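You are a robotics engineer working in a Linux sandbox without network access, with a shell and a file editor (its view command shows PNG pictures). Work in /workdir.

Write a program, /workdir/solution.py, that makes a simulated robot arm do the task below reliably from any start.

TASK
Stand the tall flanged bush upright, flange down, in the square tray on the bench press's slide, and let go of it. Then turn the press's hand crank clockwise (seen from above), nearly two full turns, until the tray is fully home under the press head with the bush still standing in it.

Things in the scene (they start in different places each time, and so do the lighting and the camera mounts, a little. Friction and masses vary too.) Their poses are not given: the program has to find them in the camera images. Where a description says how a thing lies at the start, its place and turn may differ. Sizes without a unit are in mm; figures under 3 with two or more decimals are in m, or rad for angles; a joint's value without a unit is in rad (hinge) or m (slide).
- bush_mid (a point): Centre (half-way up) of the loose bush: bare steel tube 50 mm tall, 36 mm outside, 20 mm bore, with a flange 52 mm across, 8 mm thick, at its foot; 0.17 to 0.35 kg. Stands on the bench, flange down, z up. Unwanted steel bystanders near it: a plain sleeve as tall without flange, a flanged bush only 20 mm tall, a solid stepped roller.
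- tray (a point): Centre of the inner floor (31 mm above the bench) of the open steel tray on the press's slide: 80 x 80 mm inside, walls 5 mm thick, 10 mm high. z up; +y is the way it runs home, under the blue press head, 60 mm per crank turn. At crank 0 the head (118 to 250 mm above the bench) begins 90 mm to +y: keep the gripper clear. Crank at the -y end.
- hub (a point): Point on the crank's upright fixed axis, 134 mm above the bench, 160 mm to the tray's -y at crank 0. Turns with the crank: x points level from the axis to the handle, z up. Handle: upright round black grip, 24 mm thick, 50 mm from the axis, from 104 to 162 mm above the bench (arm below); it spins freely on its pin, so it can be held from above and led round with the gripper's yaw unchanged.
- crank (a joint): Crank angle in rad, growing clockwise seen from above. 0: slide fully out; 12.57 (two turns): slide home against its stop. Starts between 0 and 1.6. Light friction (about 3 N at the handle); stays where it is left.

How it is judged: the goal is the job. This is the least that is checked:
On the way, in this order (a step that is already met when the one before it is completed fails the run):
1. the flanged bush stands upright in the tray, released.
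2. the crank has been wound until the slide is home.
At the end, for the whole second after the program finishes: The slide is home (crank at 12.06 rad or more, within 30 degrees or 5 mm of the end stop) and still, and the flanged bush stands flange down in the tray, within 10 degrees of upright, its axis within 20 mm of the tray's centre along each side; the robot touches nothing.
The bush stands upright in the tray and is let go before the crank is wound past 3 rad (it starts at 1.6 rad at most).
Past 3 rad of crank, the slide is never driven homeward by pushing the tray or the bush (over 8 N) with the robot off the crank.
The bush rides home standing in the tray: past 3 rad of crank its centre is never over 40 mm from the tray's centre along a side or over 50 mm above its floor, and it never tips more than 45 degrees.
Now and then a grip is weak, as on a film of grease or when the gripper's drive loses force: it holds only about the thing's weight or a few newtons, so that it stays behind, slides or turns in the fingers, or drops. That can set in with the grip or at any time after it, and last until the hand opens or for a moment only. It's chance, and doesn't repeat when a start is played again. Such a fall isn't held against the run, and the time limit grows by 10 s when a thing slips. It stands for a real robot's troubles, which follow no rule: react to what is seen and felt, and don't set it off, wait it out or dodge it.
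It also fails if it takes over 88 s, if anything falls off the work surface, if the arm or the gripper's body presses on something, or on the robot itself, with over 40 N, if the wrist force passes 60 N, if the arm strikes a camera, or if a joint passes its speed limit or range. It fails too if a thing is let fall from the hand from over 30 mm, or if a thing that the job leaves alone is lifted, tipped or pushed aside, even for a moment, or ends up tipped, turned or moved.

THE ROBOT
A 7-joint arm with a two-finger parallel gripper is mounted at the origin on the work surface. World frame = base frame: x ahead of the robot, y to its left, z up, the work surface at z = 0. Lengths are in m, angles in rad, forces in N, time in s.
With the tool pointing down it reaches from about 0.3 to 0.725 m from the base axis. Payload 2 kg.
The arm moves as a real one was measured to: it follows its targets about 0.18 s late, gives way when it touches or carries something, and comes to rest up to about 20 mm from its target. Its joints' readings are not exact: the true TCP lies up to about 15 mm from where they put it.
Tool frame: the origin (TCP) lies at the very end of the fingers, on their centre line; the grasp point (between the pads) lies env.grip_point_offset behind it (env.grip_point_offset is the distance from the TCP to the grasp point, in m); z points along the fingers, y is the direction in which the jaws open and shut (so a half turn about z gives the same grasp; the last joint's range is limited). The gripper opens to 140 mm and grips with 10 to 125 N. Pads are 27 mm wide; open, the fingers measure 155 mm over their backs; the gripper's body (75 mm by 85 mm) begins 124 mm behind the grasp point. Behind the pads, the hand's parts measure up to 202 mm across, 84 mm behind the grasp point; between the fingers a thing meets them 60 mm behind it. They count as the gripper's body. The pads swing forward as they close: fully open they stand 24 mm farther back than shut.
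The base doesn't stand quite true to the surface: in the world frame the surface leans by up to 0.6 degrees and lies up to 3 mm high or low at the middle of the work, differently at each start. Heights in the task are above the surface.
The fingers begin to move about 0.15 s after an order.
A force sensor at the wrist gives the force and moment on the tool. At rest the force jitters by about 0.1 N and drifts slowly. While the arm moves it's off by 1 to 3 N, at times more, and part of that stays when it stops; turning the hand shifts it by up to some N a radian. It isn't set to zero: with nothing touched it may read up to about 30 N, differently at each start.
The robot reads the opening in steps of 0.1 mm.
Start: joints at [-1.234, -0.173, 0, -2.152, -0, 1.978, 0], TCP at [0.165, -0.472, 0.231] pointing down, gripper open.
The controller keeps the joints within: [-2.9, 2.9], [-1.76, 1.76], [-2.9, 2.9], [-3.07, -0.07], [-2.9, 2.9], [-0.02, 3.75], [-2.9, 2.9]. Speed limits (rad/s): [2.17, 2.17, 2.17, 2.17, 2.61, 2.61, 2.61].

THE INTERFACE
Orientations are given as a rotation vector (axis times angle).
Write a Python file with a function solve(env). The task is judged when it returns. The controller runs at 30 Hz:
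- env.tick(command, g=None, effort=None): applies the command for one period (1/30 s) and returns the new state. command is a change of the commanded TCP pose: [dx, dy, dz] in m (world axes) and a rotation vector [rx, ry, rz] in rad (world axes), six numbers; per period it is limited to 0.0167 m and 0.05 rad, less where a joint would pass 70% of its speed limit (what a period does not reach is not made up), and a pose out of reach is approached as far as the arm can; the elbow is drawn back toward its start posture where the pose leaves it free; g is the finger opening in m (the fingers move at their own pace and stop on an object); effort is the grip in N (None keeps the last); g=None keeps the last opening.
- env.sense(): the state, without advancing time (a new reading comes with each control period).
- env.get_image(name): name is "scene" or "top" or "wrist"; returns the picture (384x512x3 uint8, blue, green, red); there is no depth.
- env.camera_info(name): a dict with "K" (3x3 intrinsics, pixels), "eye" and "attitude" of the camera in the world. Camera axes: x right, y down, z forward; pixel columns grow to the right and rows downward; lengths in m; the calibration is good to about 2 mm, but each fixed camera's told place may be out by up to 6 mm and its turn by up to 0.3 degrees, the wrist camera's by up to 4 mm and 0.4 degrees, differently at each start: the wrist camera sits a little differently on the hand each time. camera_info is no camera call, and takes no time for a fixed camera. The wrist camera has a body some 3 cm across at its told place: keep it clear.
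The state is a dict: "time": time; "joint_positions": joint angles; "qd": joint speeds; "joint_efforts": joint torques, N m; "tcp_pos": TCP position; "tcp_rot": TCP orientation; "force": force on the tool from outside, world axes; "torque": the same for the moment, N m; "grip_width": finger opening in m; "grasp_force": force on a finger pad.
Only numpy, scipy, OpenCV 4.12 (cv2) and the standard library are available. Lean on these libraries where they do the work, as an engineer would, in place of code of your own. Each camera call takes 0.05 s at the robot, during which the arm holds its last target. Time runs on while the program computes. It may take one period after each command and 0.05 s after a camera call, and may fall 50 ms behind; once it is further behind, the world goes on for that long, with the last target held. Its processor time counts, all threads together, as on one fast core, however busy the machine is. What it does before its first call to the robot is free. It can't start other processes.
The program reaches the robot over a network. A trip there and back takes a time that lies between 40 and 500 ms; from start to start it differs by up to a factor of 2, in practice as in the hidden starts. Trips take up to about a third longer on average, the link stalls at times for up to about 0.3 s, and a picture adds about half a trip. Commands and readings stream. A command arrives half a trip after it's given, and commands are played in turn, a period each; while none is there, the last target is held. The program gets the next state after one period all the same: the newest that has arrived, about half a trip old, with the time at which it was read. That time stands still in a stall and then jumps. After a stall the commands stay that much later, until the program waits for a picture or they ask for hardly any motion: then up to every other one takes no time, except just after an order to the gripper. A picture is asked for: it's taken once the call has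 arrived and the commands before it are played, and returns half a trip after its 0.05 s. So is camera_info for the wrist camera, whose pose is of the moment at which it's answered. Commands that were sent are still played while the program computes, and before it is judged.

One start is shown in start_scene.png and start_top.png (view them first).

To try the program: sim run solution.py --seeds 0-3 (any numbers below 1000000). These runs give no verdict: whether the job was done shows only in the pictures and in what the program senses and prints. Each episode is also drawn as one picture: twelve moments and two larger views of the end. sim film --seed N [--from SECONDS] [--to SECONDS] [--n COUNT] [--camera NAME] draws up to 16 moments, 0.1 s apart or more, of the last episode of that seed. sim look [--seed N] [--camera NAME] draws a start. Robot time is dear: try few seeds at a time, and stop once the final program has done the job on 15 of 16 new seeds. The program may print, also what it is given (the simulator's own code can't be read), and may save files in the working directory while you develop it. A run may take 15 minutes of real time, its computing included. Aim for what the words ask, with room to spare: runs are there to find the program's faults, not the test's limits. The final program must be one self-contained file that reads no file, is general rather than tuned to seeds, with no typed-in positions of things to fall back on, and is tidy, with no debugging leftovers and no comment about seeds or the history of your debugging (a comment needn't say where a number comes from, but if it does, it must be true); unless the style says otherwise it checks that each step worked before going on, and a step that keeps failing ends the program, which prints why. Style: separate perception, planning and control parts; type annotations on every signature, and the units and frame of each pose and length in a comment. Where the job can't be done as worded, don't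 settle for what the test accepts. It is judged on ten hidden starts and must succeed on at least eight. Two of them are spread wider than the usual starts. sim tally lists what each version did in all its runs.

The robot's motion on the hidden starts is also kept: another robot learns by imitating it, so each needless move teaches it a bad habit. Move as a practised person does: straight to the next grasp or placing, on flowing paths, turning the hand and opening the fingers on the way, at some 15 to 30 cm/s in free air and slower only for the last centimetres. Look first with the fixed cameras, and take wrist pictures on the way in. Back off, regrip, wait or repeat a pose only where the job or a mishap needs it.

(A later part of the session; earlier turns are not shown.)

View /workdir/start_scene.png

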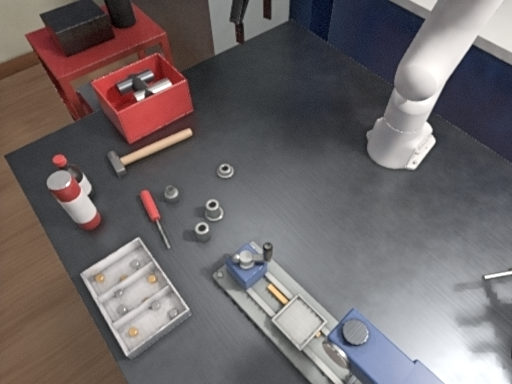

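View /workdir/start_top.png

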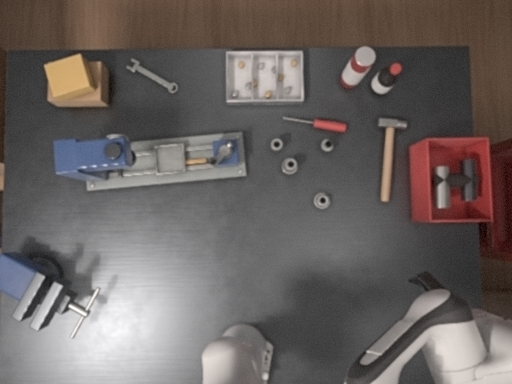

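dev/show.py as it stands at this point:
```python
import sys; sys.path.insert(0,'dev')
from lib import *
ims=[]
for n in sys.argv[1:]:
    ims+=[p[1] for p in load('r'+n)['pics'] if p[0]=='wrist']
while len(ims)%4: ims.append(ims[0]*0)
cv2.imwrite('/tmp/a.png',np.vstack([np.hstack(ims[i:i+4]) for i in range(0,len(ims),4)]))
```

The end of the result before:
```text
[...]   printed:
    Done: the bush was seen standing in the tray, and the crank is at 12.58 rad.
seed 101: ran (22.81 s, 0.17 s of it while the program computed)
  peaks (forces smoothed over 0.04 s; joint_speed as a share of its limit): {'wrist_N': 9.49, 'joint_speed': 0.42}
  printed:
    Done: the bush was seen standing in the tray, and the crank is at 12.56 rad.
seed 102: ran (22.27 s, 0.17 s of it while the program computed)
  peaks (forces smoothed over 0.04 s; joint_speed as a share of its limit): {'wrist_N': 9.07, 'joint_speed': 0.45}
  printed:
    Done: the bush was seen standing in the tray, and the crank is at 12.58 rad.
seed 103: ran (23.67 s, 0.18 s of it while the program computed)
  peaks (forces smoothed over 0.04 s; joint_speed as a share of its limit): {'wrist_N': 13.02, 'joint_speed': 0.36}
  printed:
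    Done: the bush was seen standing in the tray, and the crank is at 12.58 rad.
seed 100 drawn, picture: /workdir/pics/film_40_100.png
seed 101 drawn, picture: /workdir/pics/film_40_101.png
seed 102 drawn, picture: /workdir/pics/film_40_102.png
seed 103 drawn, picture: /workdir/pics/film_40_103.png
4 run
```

```bash
cd /workdir; cat > dev/ends.py <<'E'
import sys,glob,cv2,numpy as np
rows=[]
for s in sys.argv[1:]:
    a=cv2.imread(sorted(glob.glob(f'pics/film_*_{s}.png'))[-1])
    z=lambda t:cv2.resize(t,(600,450),interpolation=2)
    rows.append(np.hstack([z(a[:225,:300]),z(a[450:675,900:]),a[675:,600:]])); cv2.putText(rows[-1],s,(250,30),0,1,(0,255,255),2)
cv2.imwrite('/tmp/a.png',np.vstack(rows))
E
python3 dev/ends.py 100 101 102 103
```

View /tmp/a.png

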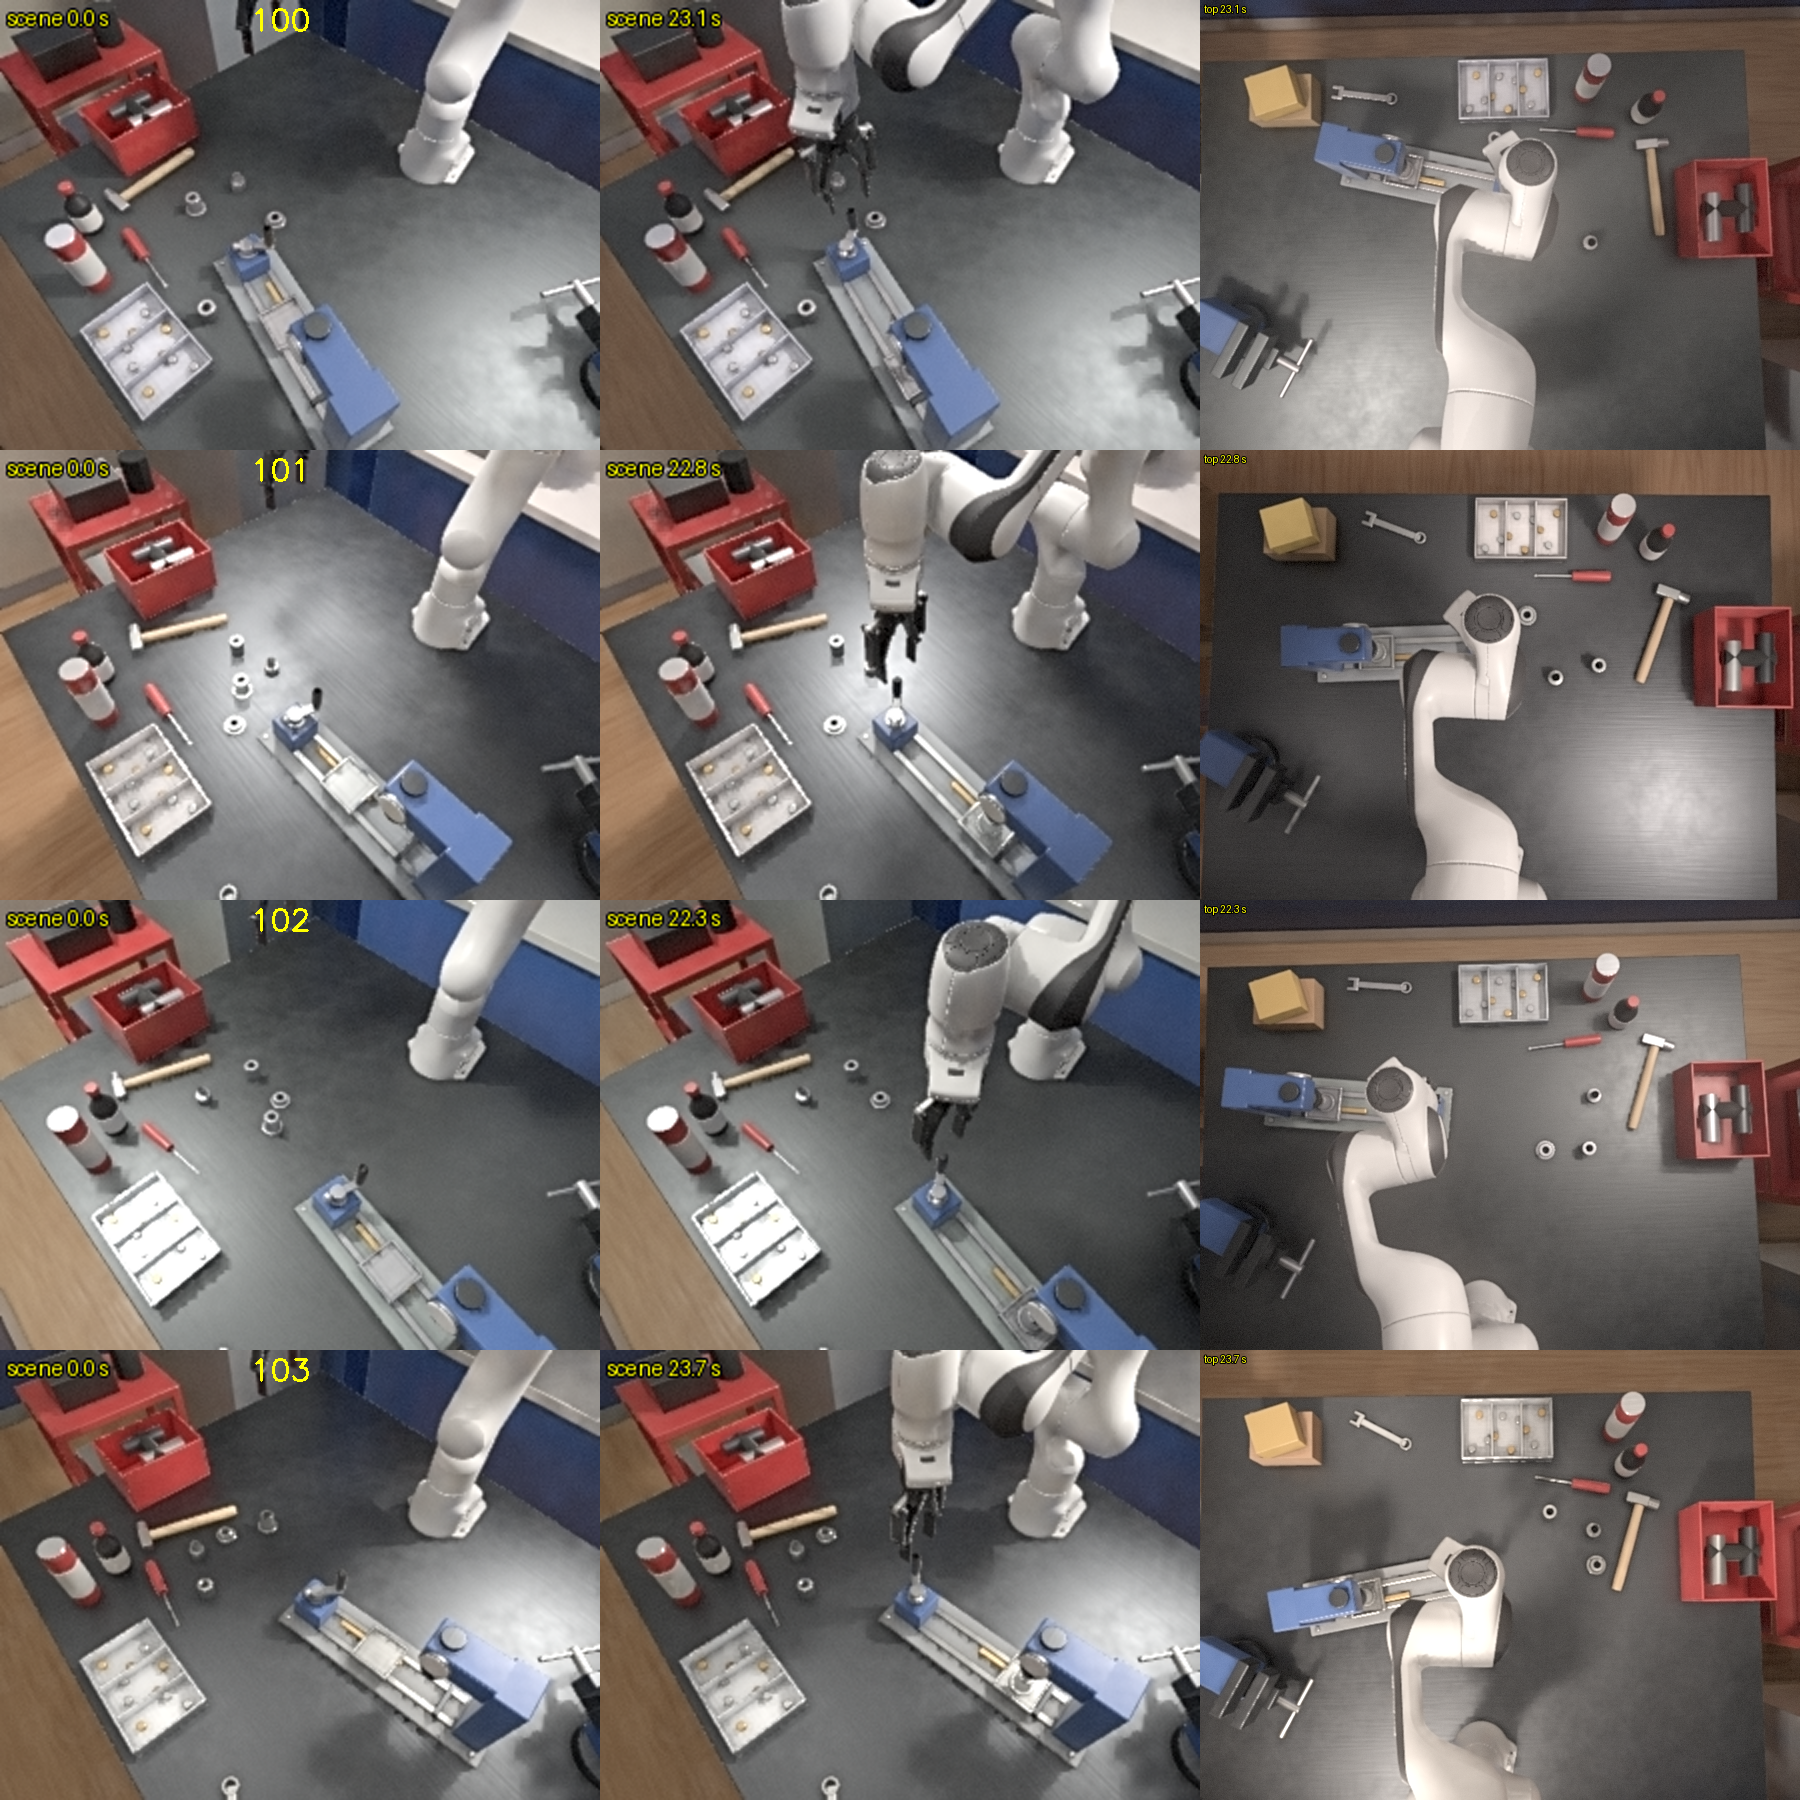

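```bash
cd /workdir; sim run solution.py --seeds 104-107 | grep -v drawn; python3 dev/ends.py 104 105 106 107
```

View /tmp/a.png

```text
seed 104: ran (23.31 s, 0.17 s of it while the program computed)
  peaks (forces smoothed over 0.04 s; joint_speed as a share of its limit): {'wrist_N': 10.85, 'joint_speed': 0.51}
  printed:
    Done: the bush was seen standing in the tray, and the crank is at 12.56 rad.
seed 105: ran (23.66 s, 0.18 s of it while the program computed)
  peaks (forces smoothed over 0.04 s; joint_speed as a share of its limit): {'wrist_N': 12.14, 'joint_speed': 0.45}
  printed:
    Done: the bush was seen standing in the tray, and the crank is at 12.56 rad.
seed 106: ran (22.86 s, 0.18 s of it while the program computed)
  peaks (forces smoothed over 0.04 s; joint_speed as a share of its limit): {'wrist_N': 10.87, 'joint_speed': 0.4}
  printed:
    Done: the bush was seen standing in the tray, and the crank is at 12.56 rad.
seed 107: ran (21.87 s, 0.17 s of it while the program computed)
  peaks (forces smoothed over 0.04 s; joint_speed as a share of its limit): {'wrist_N': 9.91, 'joint_speed': 0.38}
  printed:
    Done: the bush was seen standing in the tray, and the crank is at 12.60 rad.
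4 run
```

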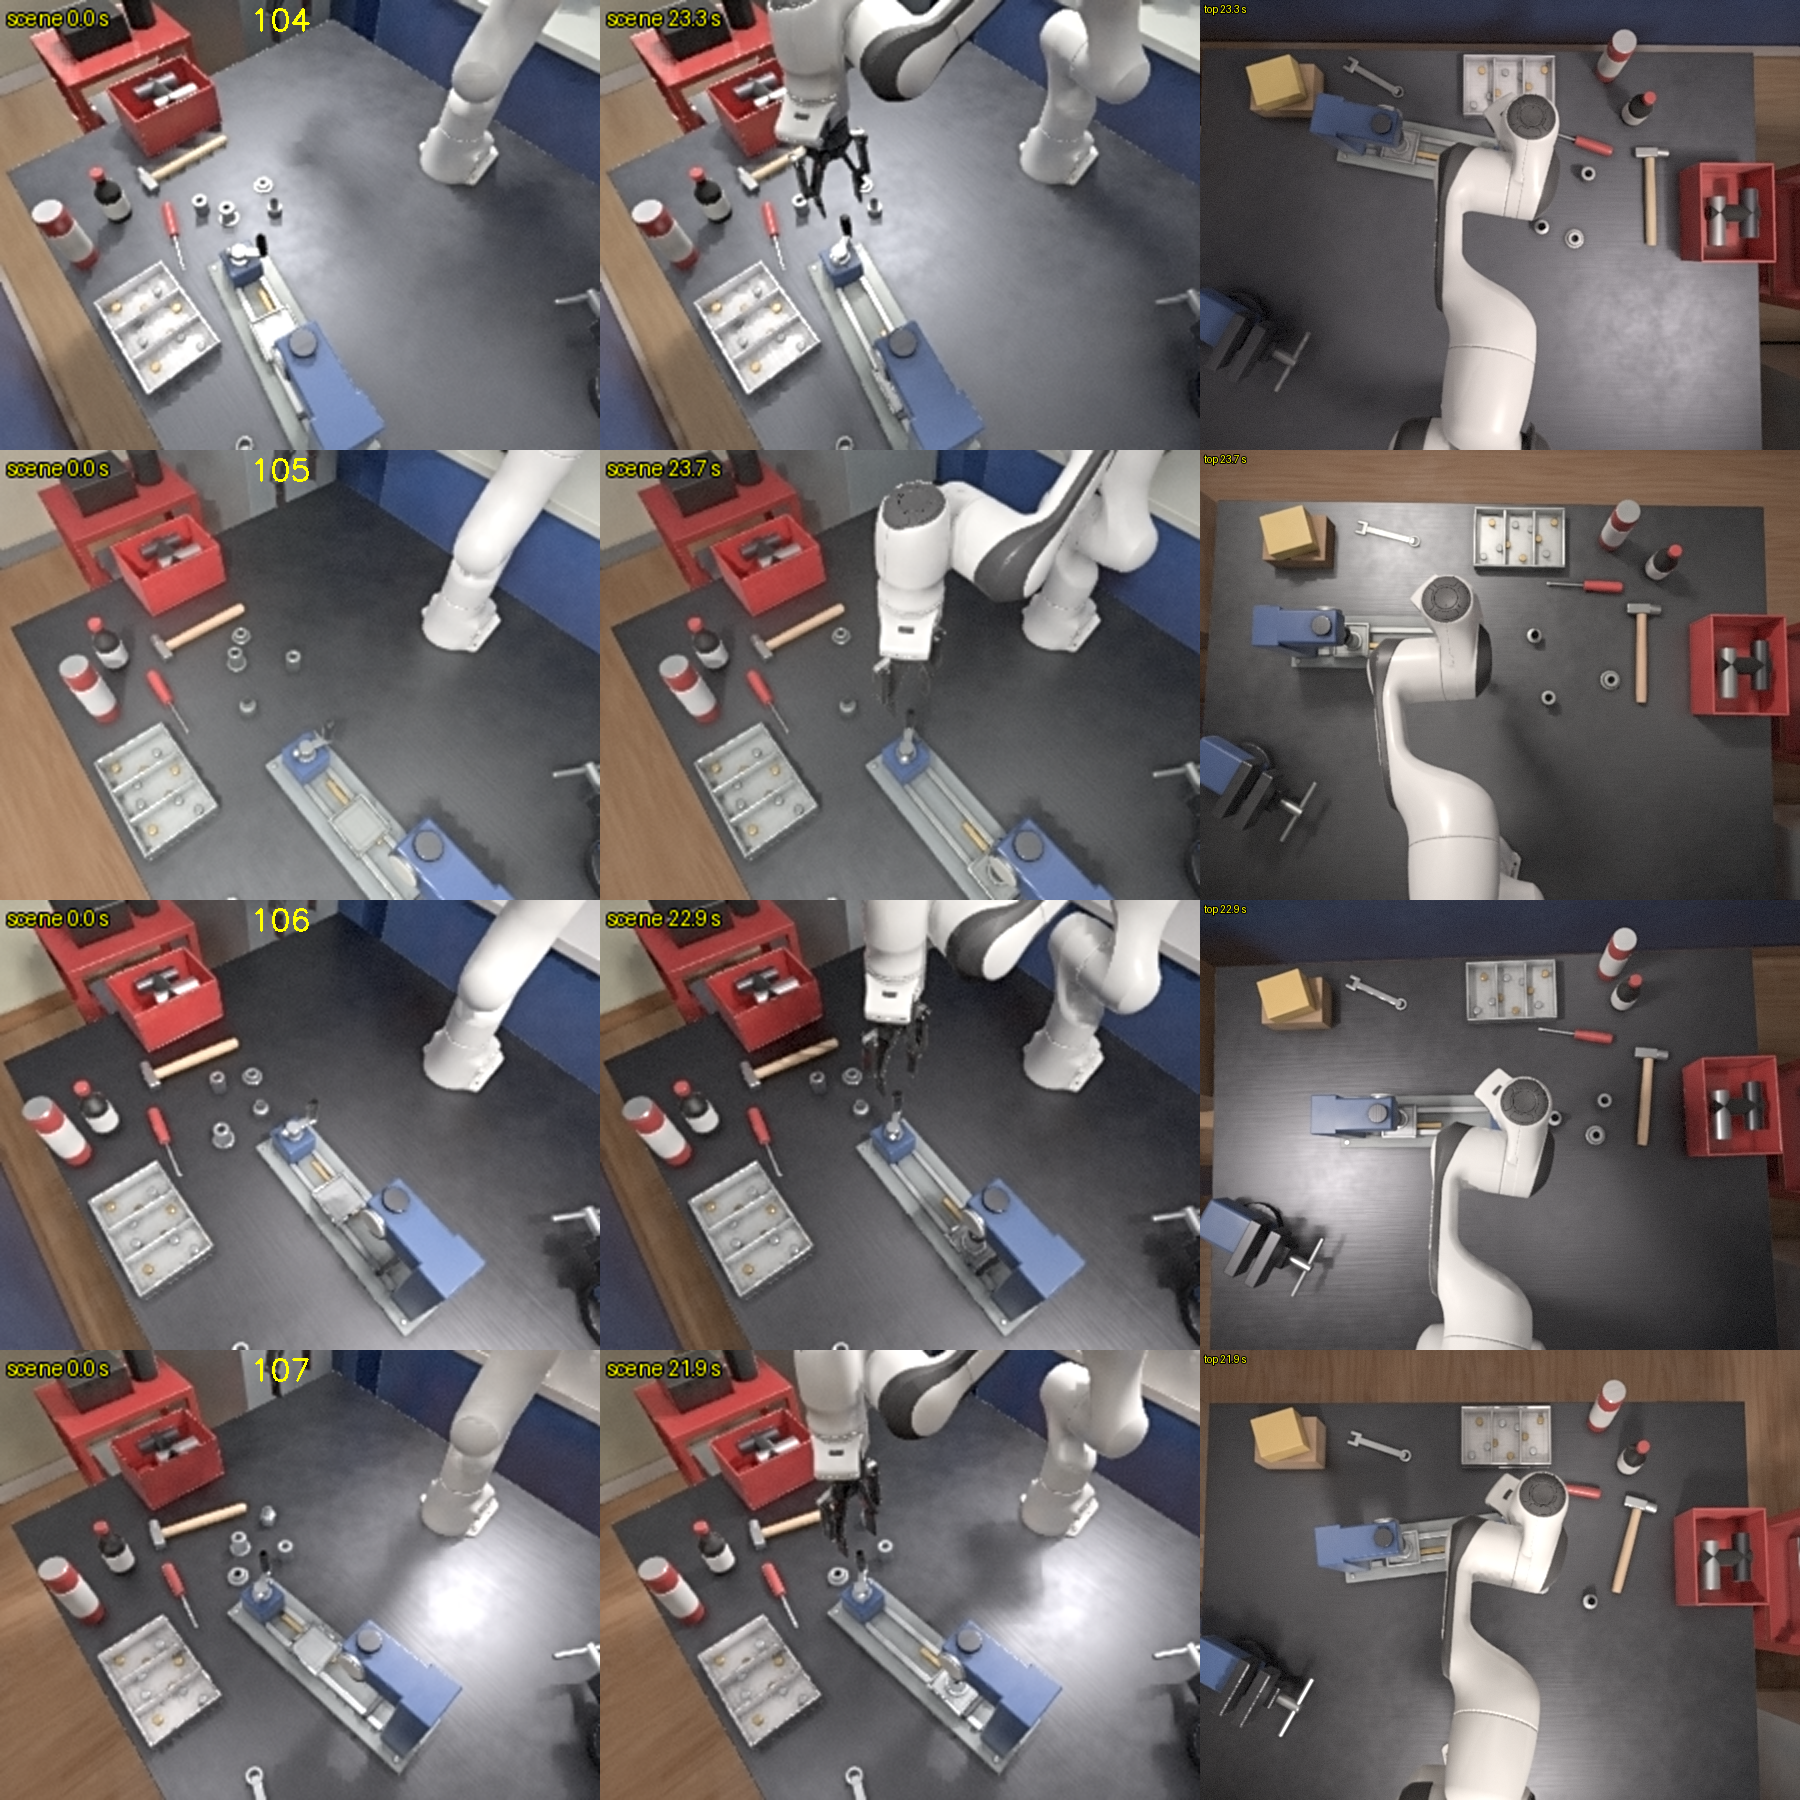

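```bash
cd /workdir; sim run solution.py --seeds 108-111 | grep -v drawn; python3 dev/ends.py 108 109 110 111
```

View /tmp/a.png

```text
seed 108: ran (21.68 s, 0.17 s of it while the program computed)
  peaks (forces smoothed over 0.04 s; joint_speed as a share of its limit): {'wrist_N': 9.91, 'joint_speed': 0.43}
  printed:
    Done: the bush was seen standing in the tray, and the crank is at 12.56 rad.
seed 109: ran (24.07 s, 0.17 s of it while the program computed)
  peaks (forces smoothed over 0.04 s; joint_speed as a share of its limit): {'wrist_N': 13.07, 'joint_speed': 0.36}
  printed:
    Done: the bush was seen standing in the tray, and the crank is at 12.55 rad.
seed 110: ran (21.52 s, 0.17 s of it while the program computed)
  peaks (forces smoothed over 0.04 s; joint_speed as a share of its limit): {'wrist_N': 10.41, 'joint_speed': 0.41}
  printed:
    Done: the bush was seen standing in the tray, and the crank is at 12.58 rad.
seed 111: ran (22.54 s, 0.17 s of it while the program computed)
  peaks (forces smoothed over 0.04 s; joint_speed as a share of its limit): {'wrist_N': 9.87, 'joint_speed': 0.41}
  printed:
    Done: the bush was seen standing in the tray, and the crank is at 12.56 rad.
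4 run
```

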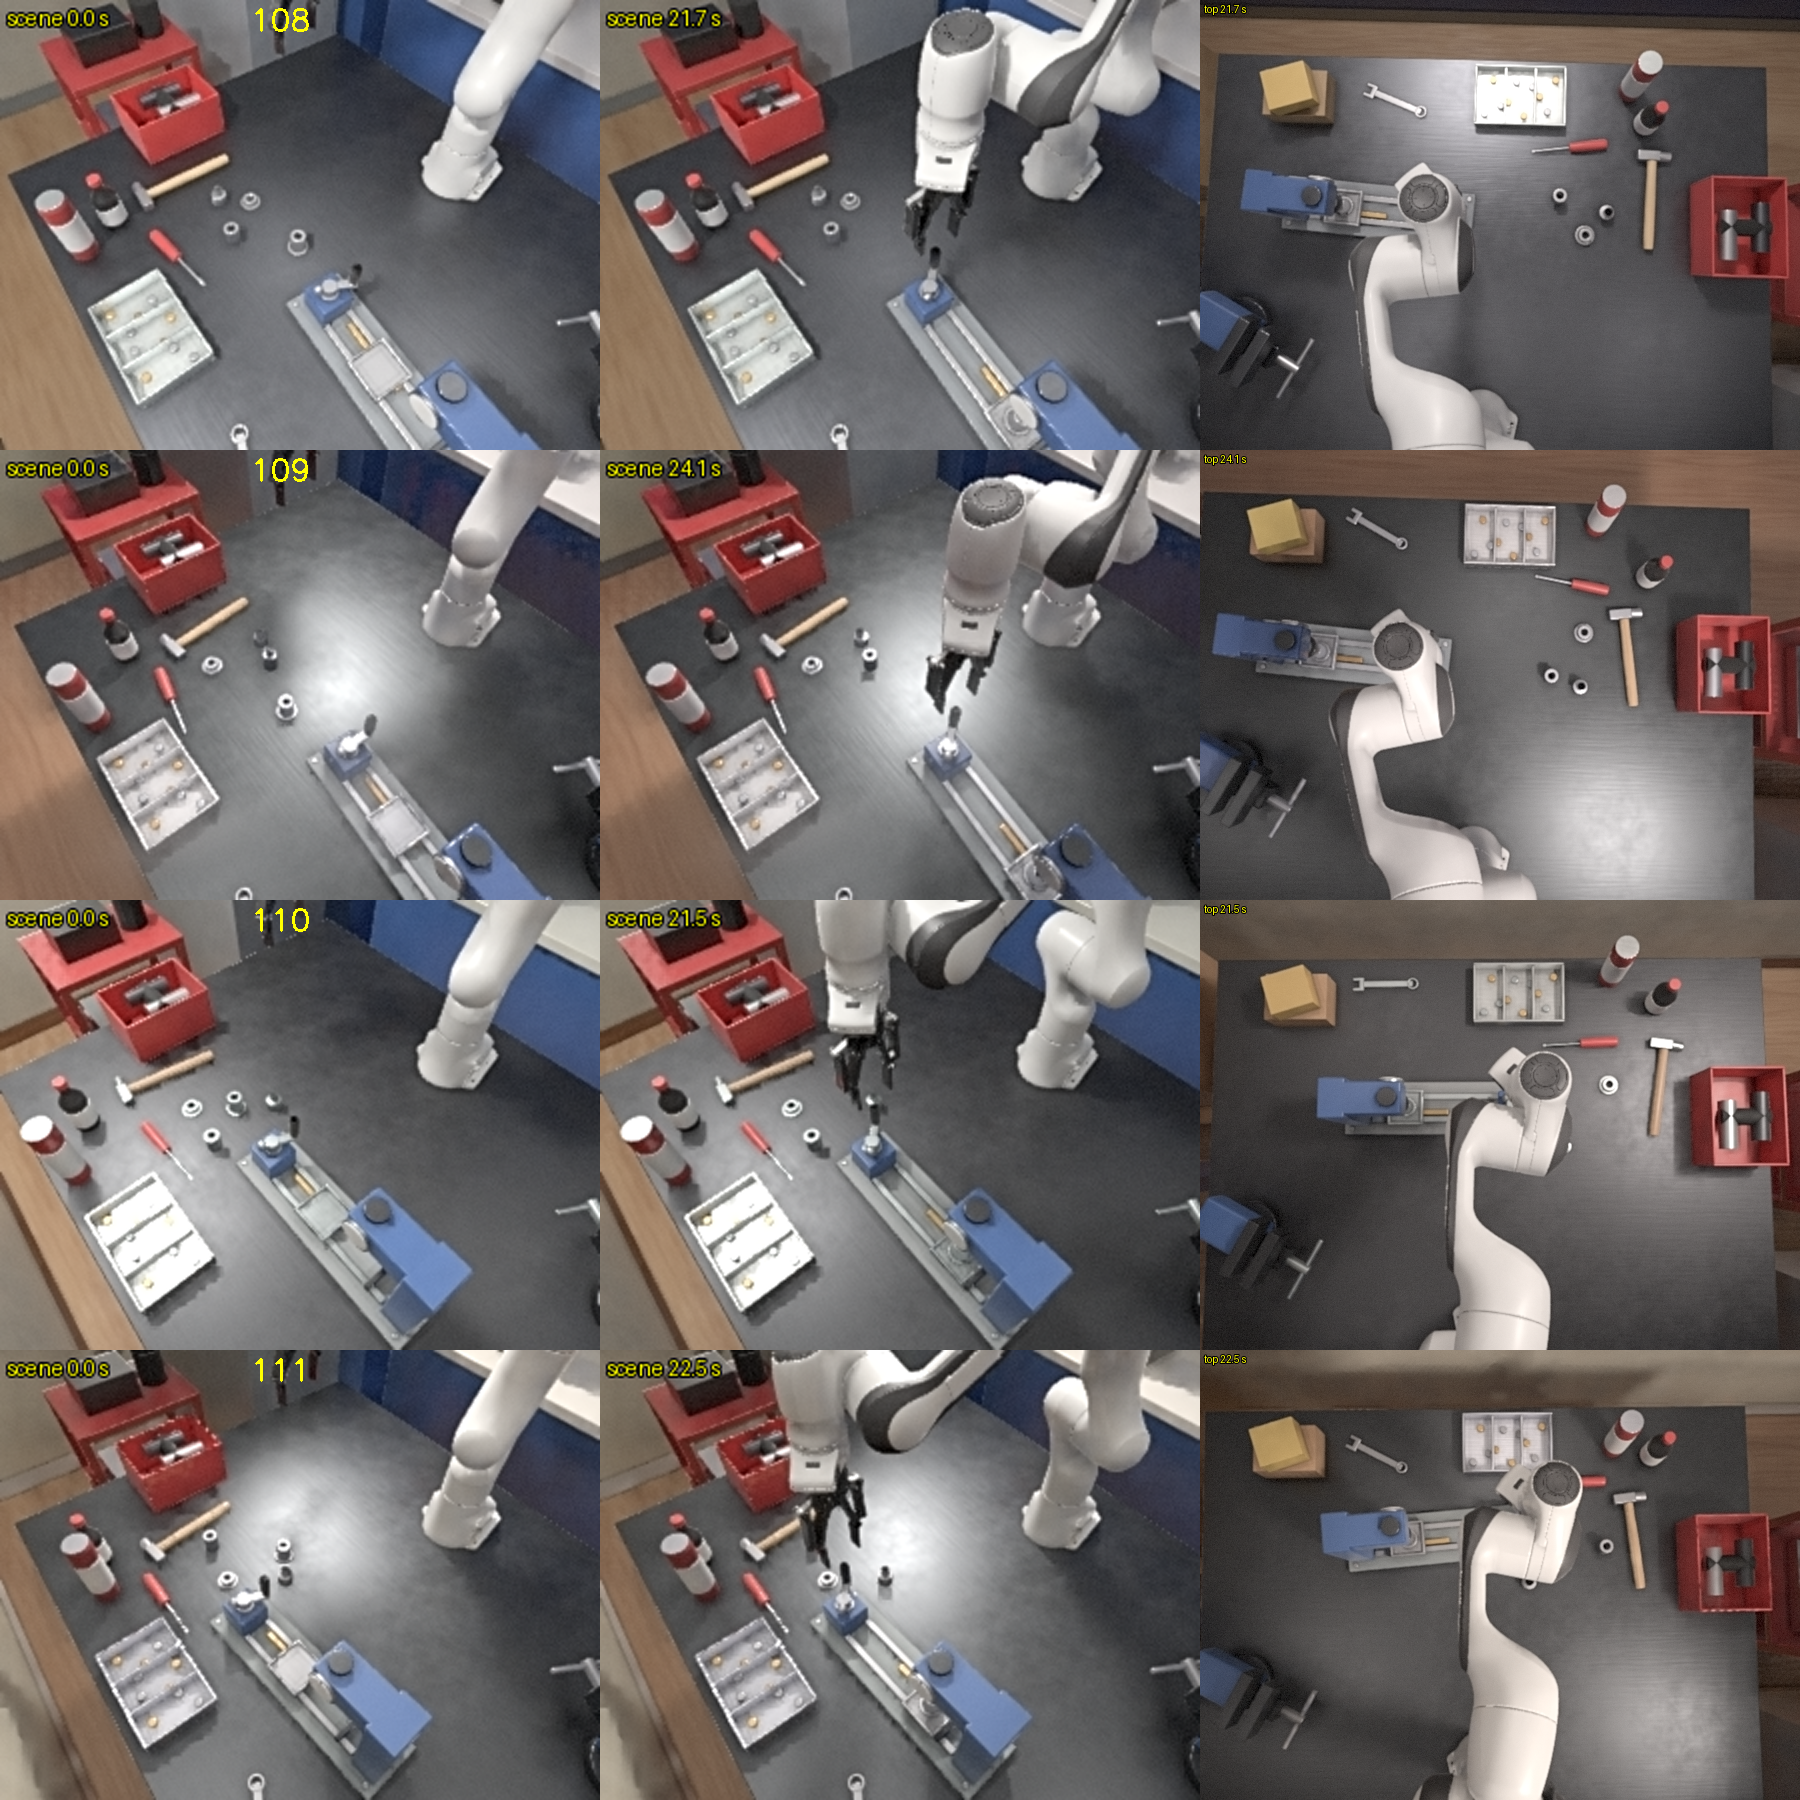

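```bash
cd /workdir; sim run solution.py --seeds 112-115 | grep -v drawn; python3 dev/ends.py 112 113 114 115
```

```text
seed 112: ran (22.38 s, 0.18 s of it while the program computed)
  peaks (forces smoothed over 0.04 s; joint_speed as a share of its limit): {'wrist_N': 11.05, 'joint_speed': 0.28}
  printed:
    Done: the bush was seen standing in the tray, and the crank is at 12.58 rad.
seed 113: ran (23.8 s, 0.18 s of it while the program computed)
  peaks (forces smoothed over 0.04 s; joint_speed as a share of its limit): {'wrist_N': 11.07, 'joint_speed': 0.51}
  printed:
    Done: the bush was seen standing in the tray, and the crank is at 12.56 rad.
seed 114: ran (24.0 s, 0.18 s of it while the program computed)
  peaks (forces smoothed over 0.04 s; joint_speed as a share of its limit): {'wrist_N': 13.86, 'joint_speed': 0.52}
  printed:
    Done: the bush was seen standing in the tray, and the crank is at 12.54 rad.
seed 115: ran (23.49 s, 0.17 s of it while the program computed)
  peaks (forces smoothed over 0.04 s; joint_speed as a share of its limit): {'wrist_N': 10.88, 'joint_speed': 0.4}
  printed:
    Done: the bush was seen standing in the tray, and the crank is at 12.58 rad.
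4 run
```

View /tmp/a.png

```bash
cd /workdir; sim tally; python3 -m py_compile solution.py && echo ok; grep -n -i -E "seed|DEV|debug|open\(|imwrite" solution.py
```

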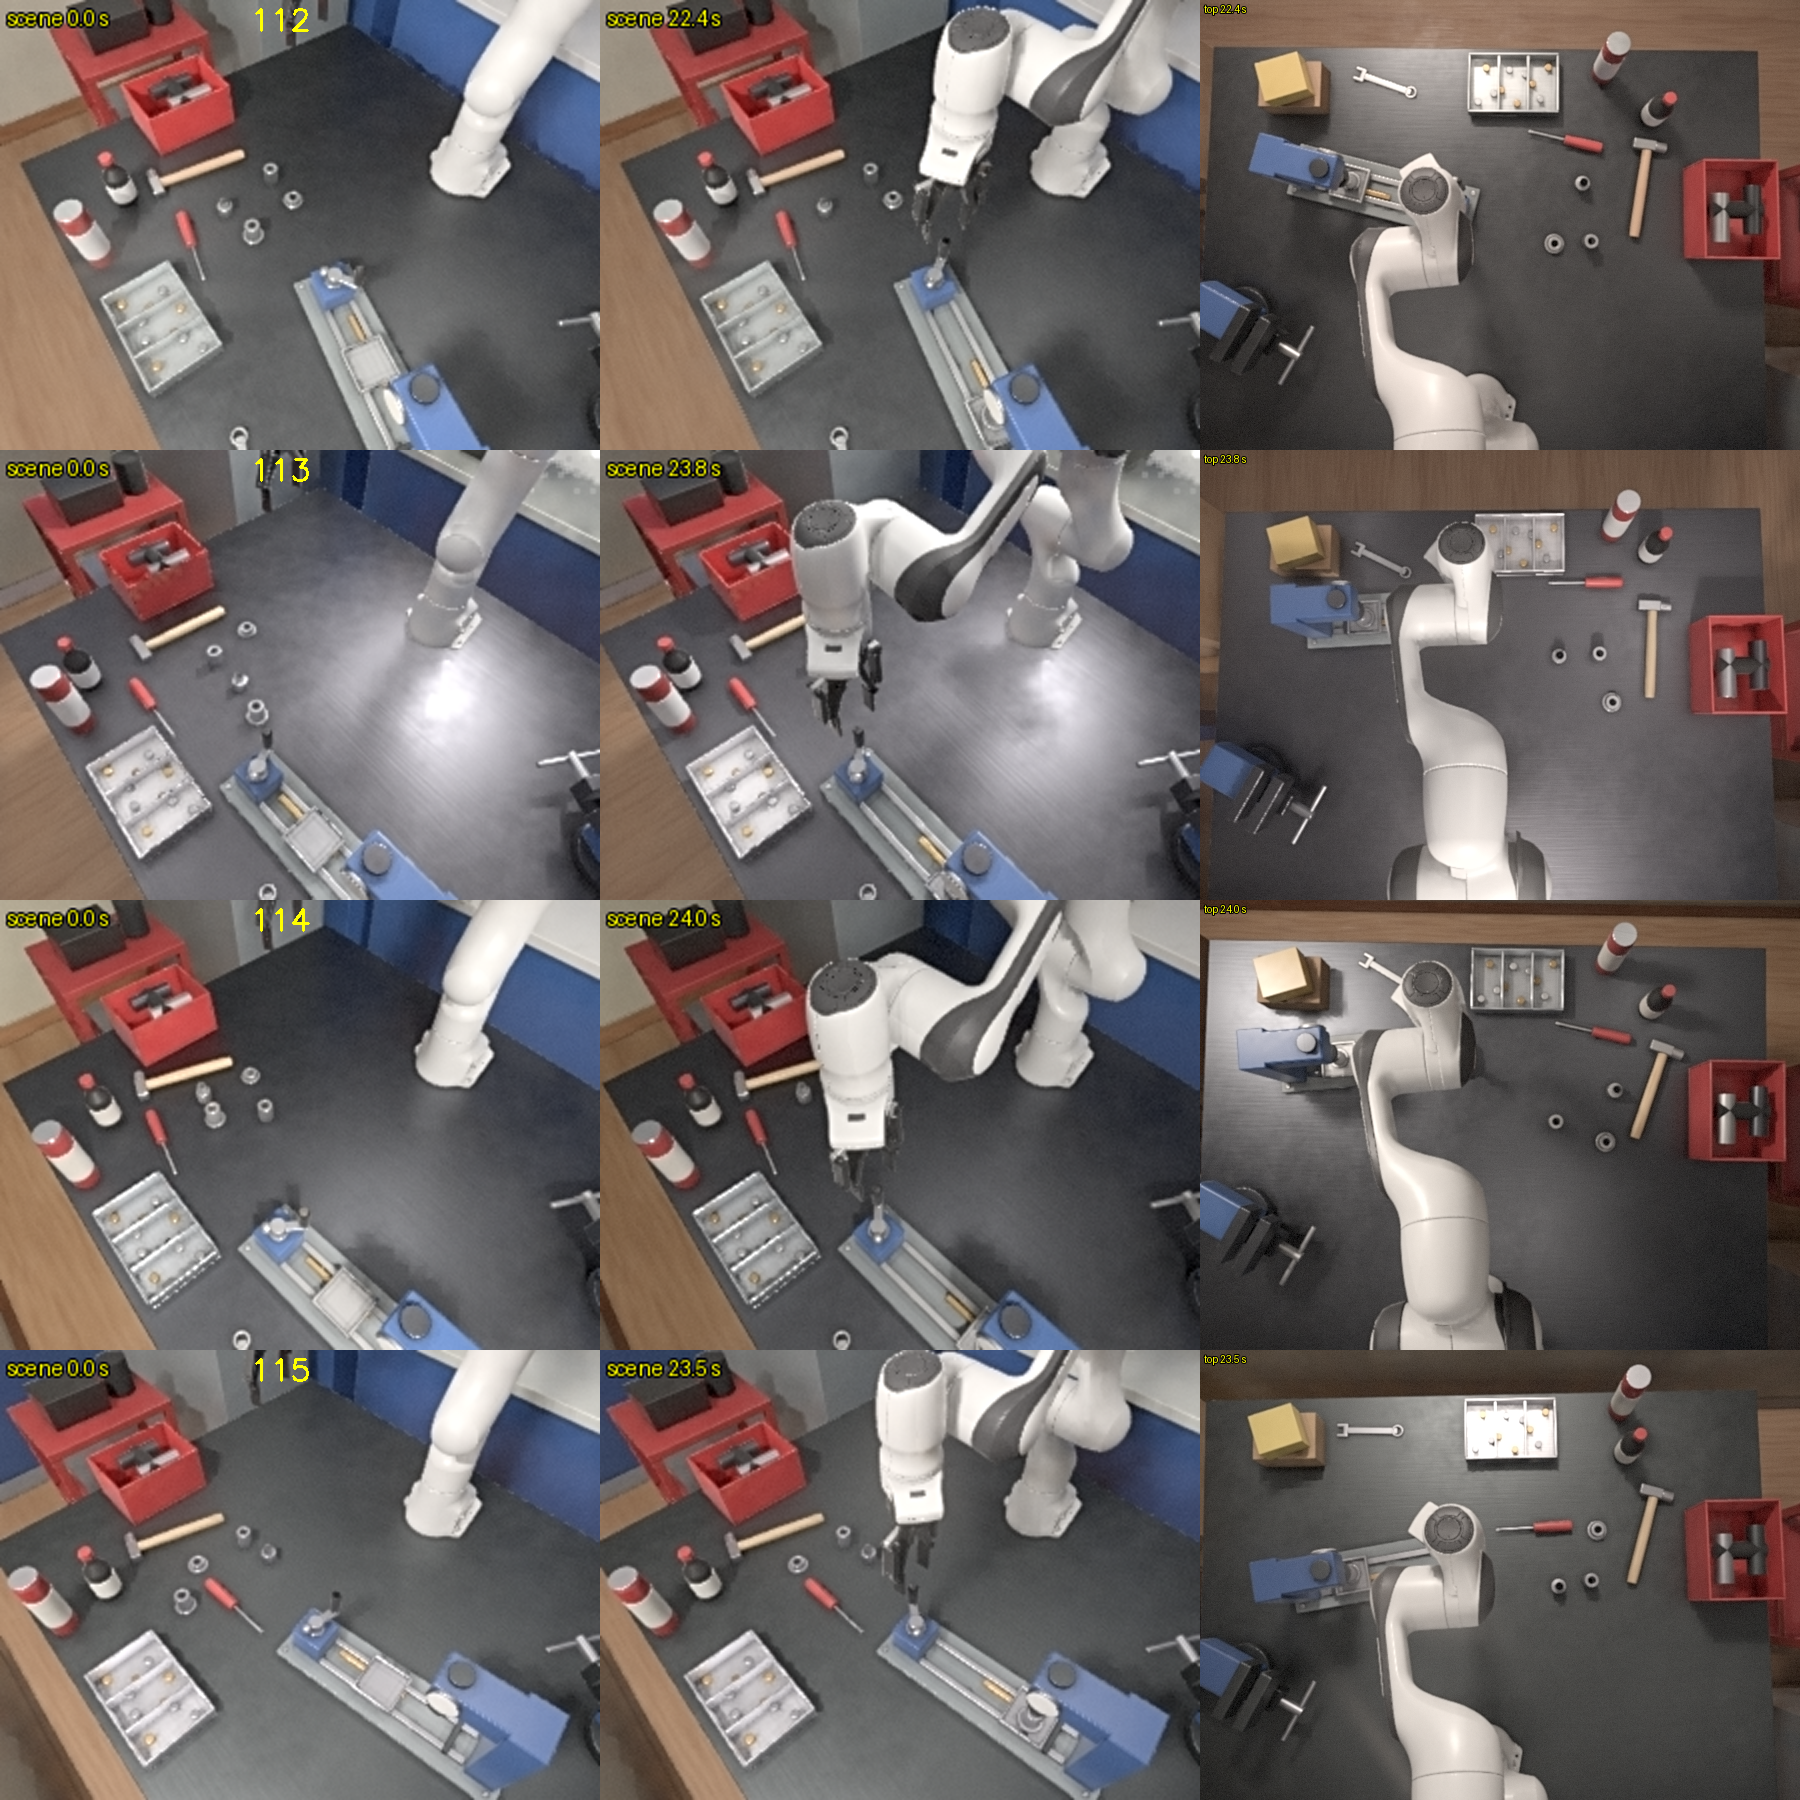

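```text
versions 1-2: 17 runs
version 3, dev/run.py: 2 runs, on seeds 0-1; peak wrist force 22 N, highest fall 1 mm, largest shift of a thing to be left alone 0 mm
version 4, dev/run.py: 3 runs, on seeds 2-4; peak wrist force 15 N, highest fall 0 mm, largest shift of a thing to be left alone 0 mm
version 5, dev/run.py: 6 runs, on seeds 5-10; peak wrist force 12 N, highest fall 0 mm, largest shift of a thing to be left alone 0 mm
version 6, dev/run_11.py: 1 runs, on seeds 11; peak wrist force 12 N, highest fall 48 mm, largest shift of a thing to be left alone 2 mm
version 7, dev/run_12.py: 1 runs, on seeds 12; peak wrist force 9 N, highest fall 22 mm, largest shift of a thing to be left alone 0 mm
version 8, dev/run_13.py: 1 runs, on seeds 13; peak wrist force 10 N, highest fall 20 mm, largest shift of a thing to be left alone 0 mm
version 9, dev/run_14.py: 1 runs, on seeds 14; peak wrist force 8 N, highest fall 18 mm, largest shift of a thing to be left alone 0 mm
version 10, dev/run_15.py: 1 runs, on seeds 15; peak wrist force 16 N, highest fall 42 mm, largest shift of a thing to be left alone 0 mm
version 11, dev/run_1.py: 1 runs, on seeds 1; peak wrist force 11 N, highest fall 18 mm, largest shift of a thing to be left alone 0 mm
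version 12, dev/run_14.py: 1 runs, on seeds 14; peak wrist force 10 N, highest fall 45 mm, largest shift of a thing to be left alone 0 mm
version 13, dev/run_0.py: 1 runs, on seeds 0; peak wrist force 7 N, highest fall 29 mm, largest shift of a thing to be left alone 0 mm
version 14, solution.py as it stands: 16 runs, on seeds 100-115; peak wrist force 14 N, highest fall 0 mm, largest shift of a thing to be left alone 0 mm
ok
```

```bash
cd /workdir; ls -ltr --time-style=+%H:%M dev/*.py *.py | head -20; for f in $(grep -l "def solve" dev/*.py *.py | xargs ls -tr | head -2); do echo "== $f"; head -40 $f; done
```

```text
-rw-r--r-- 1 agent agent   430 07:42 dev/grab.py
-rw-r--r-- 1 agent agent   433 07:44 dev/lib.py
-rw-r--r-- 1 agent agent  1593 07:44 dev/id1.py
-rw-r--r-- 1 agent agent  2987 07:46 dev/bundle.py
-rw-r--r-- 1 agent agent  1063 07:47 dev/edge.py
-rw-r--r-- 1 agent agent  5261 07:48 dev/bundle2.py
-rw-r--r-- 1 agent agent 18807 07:52 dev/p1.py
-rw-r--r-- 1 agent agent   721 07:52 dev/t1.py
-rw-r--r-- 1 agent agent 35652 07:53 dev/v1.py
-rw-r--r-- 1 agent agent  1487 07:53 dev/wrap_tail.py
-rw-r--r-- 1 agent agent   276 07:54 dev/show.py
-rw-r--r-- 1 agent agent   863 07:55 dev/rec.py
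-rw-r--r-- 1 agent agent 40236 07:57 dev/v2.py
-rw-r--r-- 1 agent agent  1096 07:58 dev/plot.py
-rw-r--r-- 1 agent agent  1220 08:03 dev/fault.py
-rw-r--r-- 1 agent agent 58835 08:03 dev/run_11.py
-rw-r--r-- 1 agent agent 58826 08:04 dev/run_12.py
-rw-r--r-- 1 agent agent 58854 08:04 dev/run_13.py
-rw-r--r-- 1 agent agent  1380 08:08 dev/t2.py
-rw-r--r-- 1 agent agent 59682 08:09 dev/run_15.py
== dev/grab.py
import numpy as np, pickle, time, os, cv2
def solve(env):
    d={}
    s=env.sense(); print(s, env.grip_point_offset, [a for a in dir(env) if not a.startswith('_')])
    for n in ['scene','top','wrist']:
        d[n]=(env.get_image(n), env.camera_info(n)); print(n,d[n][1], env.sense()['time'])
    d['s']=s
    i=0
    while os.path.exists(f'/workdir/data/g{i}.pkl'): i+=1
    pickle.dump(d,open(f'/workdir/data/g{i}.pkl','wb'))
== dev/id1.py
import numpy as np, pickle
from scipy.spatial.transform import Rotation as R
def down(y): return R.from_euler('z',y)*R.from_euler('x',np.pi)
def solve(env):
    s=env.sense(); p=s['tcp_pos'].copy(); r=R.from_rotvec(s['tcp_rot']); log=[]; pics=[]
    def tick(pn,rn,g=None):
        nonlocal p,r
        s=env.tick(np.r_[pn-p,(rn*r.inv()).as_rotvec()],g); p=pn; r=rn
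        log.append((p.copy(),r.as_rotvec(),s))
    def move(q,y,T,g=None,hold=30):
        p0,r0=p,r; dr=(down(y)*r0.inv()).as_rotvec(); n=int(T*30)
        for i in range(1,n+1):
            u=i/n; u=u**3*(10-15*u+6*u*u)
            tick(p0+(np.array(q)-p0)*u,R.from_rotvec(dr*u)*r0,g)
        for i in range(hold): tick(p,r)
    def pic(n='wrist'):
        t0=env.sense(); im=env.get_image(n); s=env.sense(); pics.append((n,im,env.camera_info(n),s,t0,env.sense()))
    pic('top');pic('scene');pic()
    move((.555,-.036,.22),.6,3,.07); pic()
    move((.555,-.036,.10),.6,1.); pic()
    move((.555,-.036,.22),.6,1.,hold=0)
    move((.555,.094,.22),1.31,1.5); pic()
    move((.598,.256,.22),1.31,1.,.036); pic()
    move((.598,.256,.12),1.31,1.); pic(); pic('top'); pic('scene')
    move((.59,.23,.22),1.31,1.,hold=0)
    move((.555,.094,.22),0,1.5,0.14); pic()
    move((.50,.09,.20),0,1.,.07); pic()
    move((.50,.09,.20),1.31,1.5,hold=10)
    c=p+np.array([.05,0,0])
    for i in range(1,181):
        a=np.pi-4*np.pi*(i/180-np.sin(2*np.pi*i/180)/(2*np.pi))
        tick(c+.05*np.array([np.cos(a),np.sin(a),0]),r)
    for i in range(20): tick(p,r,0)
    pic()
    pickle.dump((log,pics),open('/workdir/data/id1.pkl','wb'))
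```

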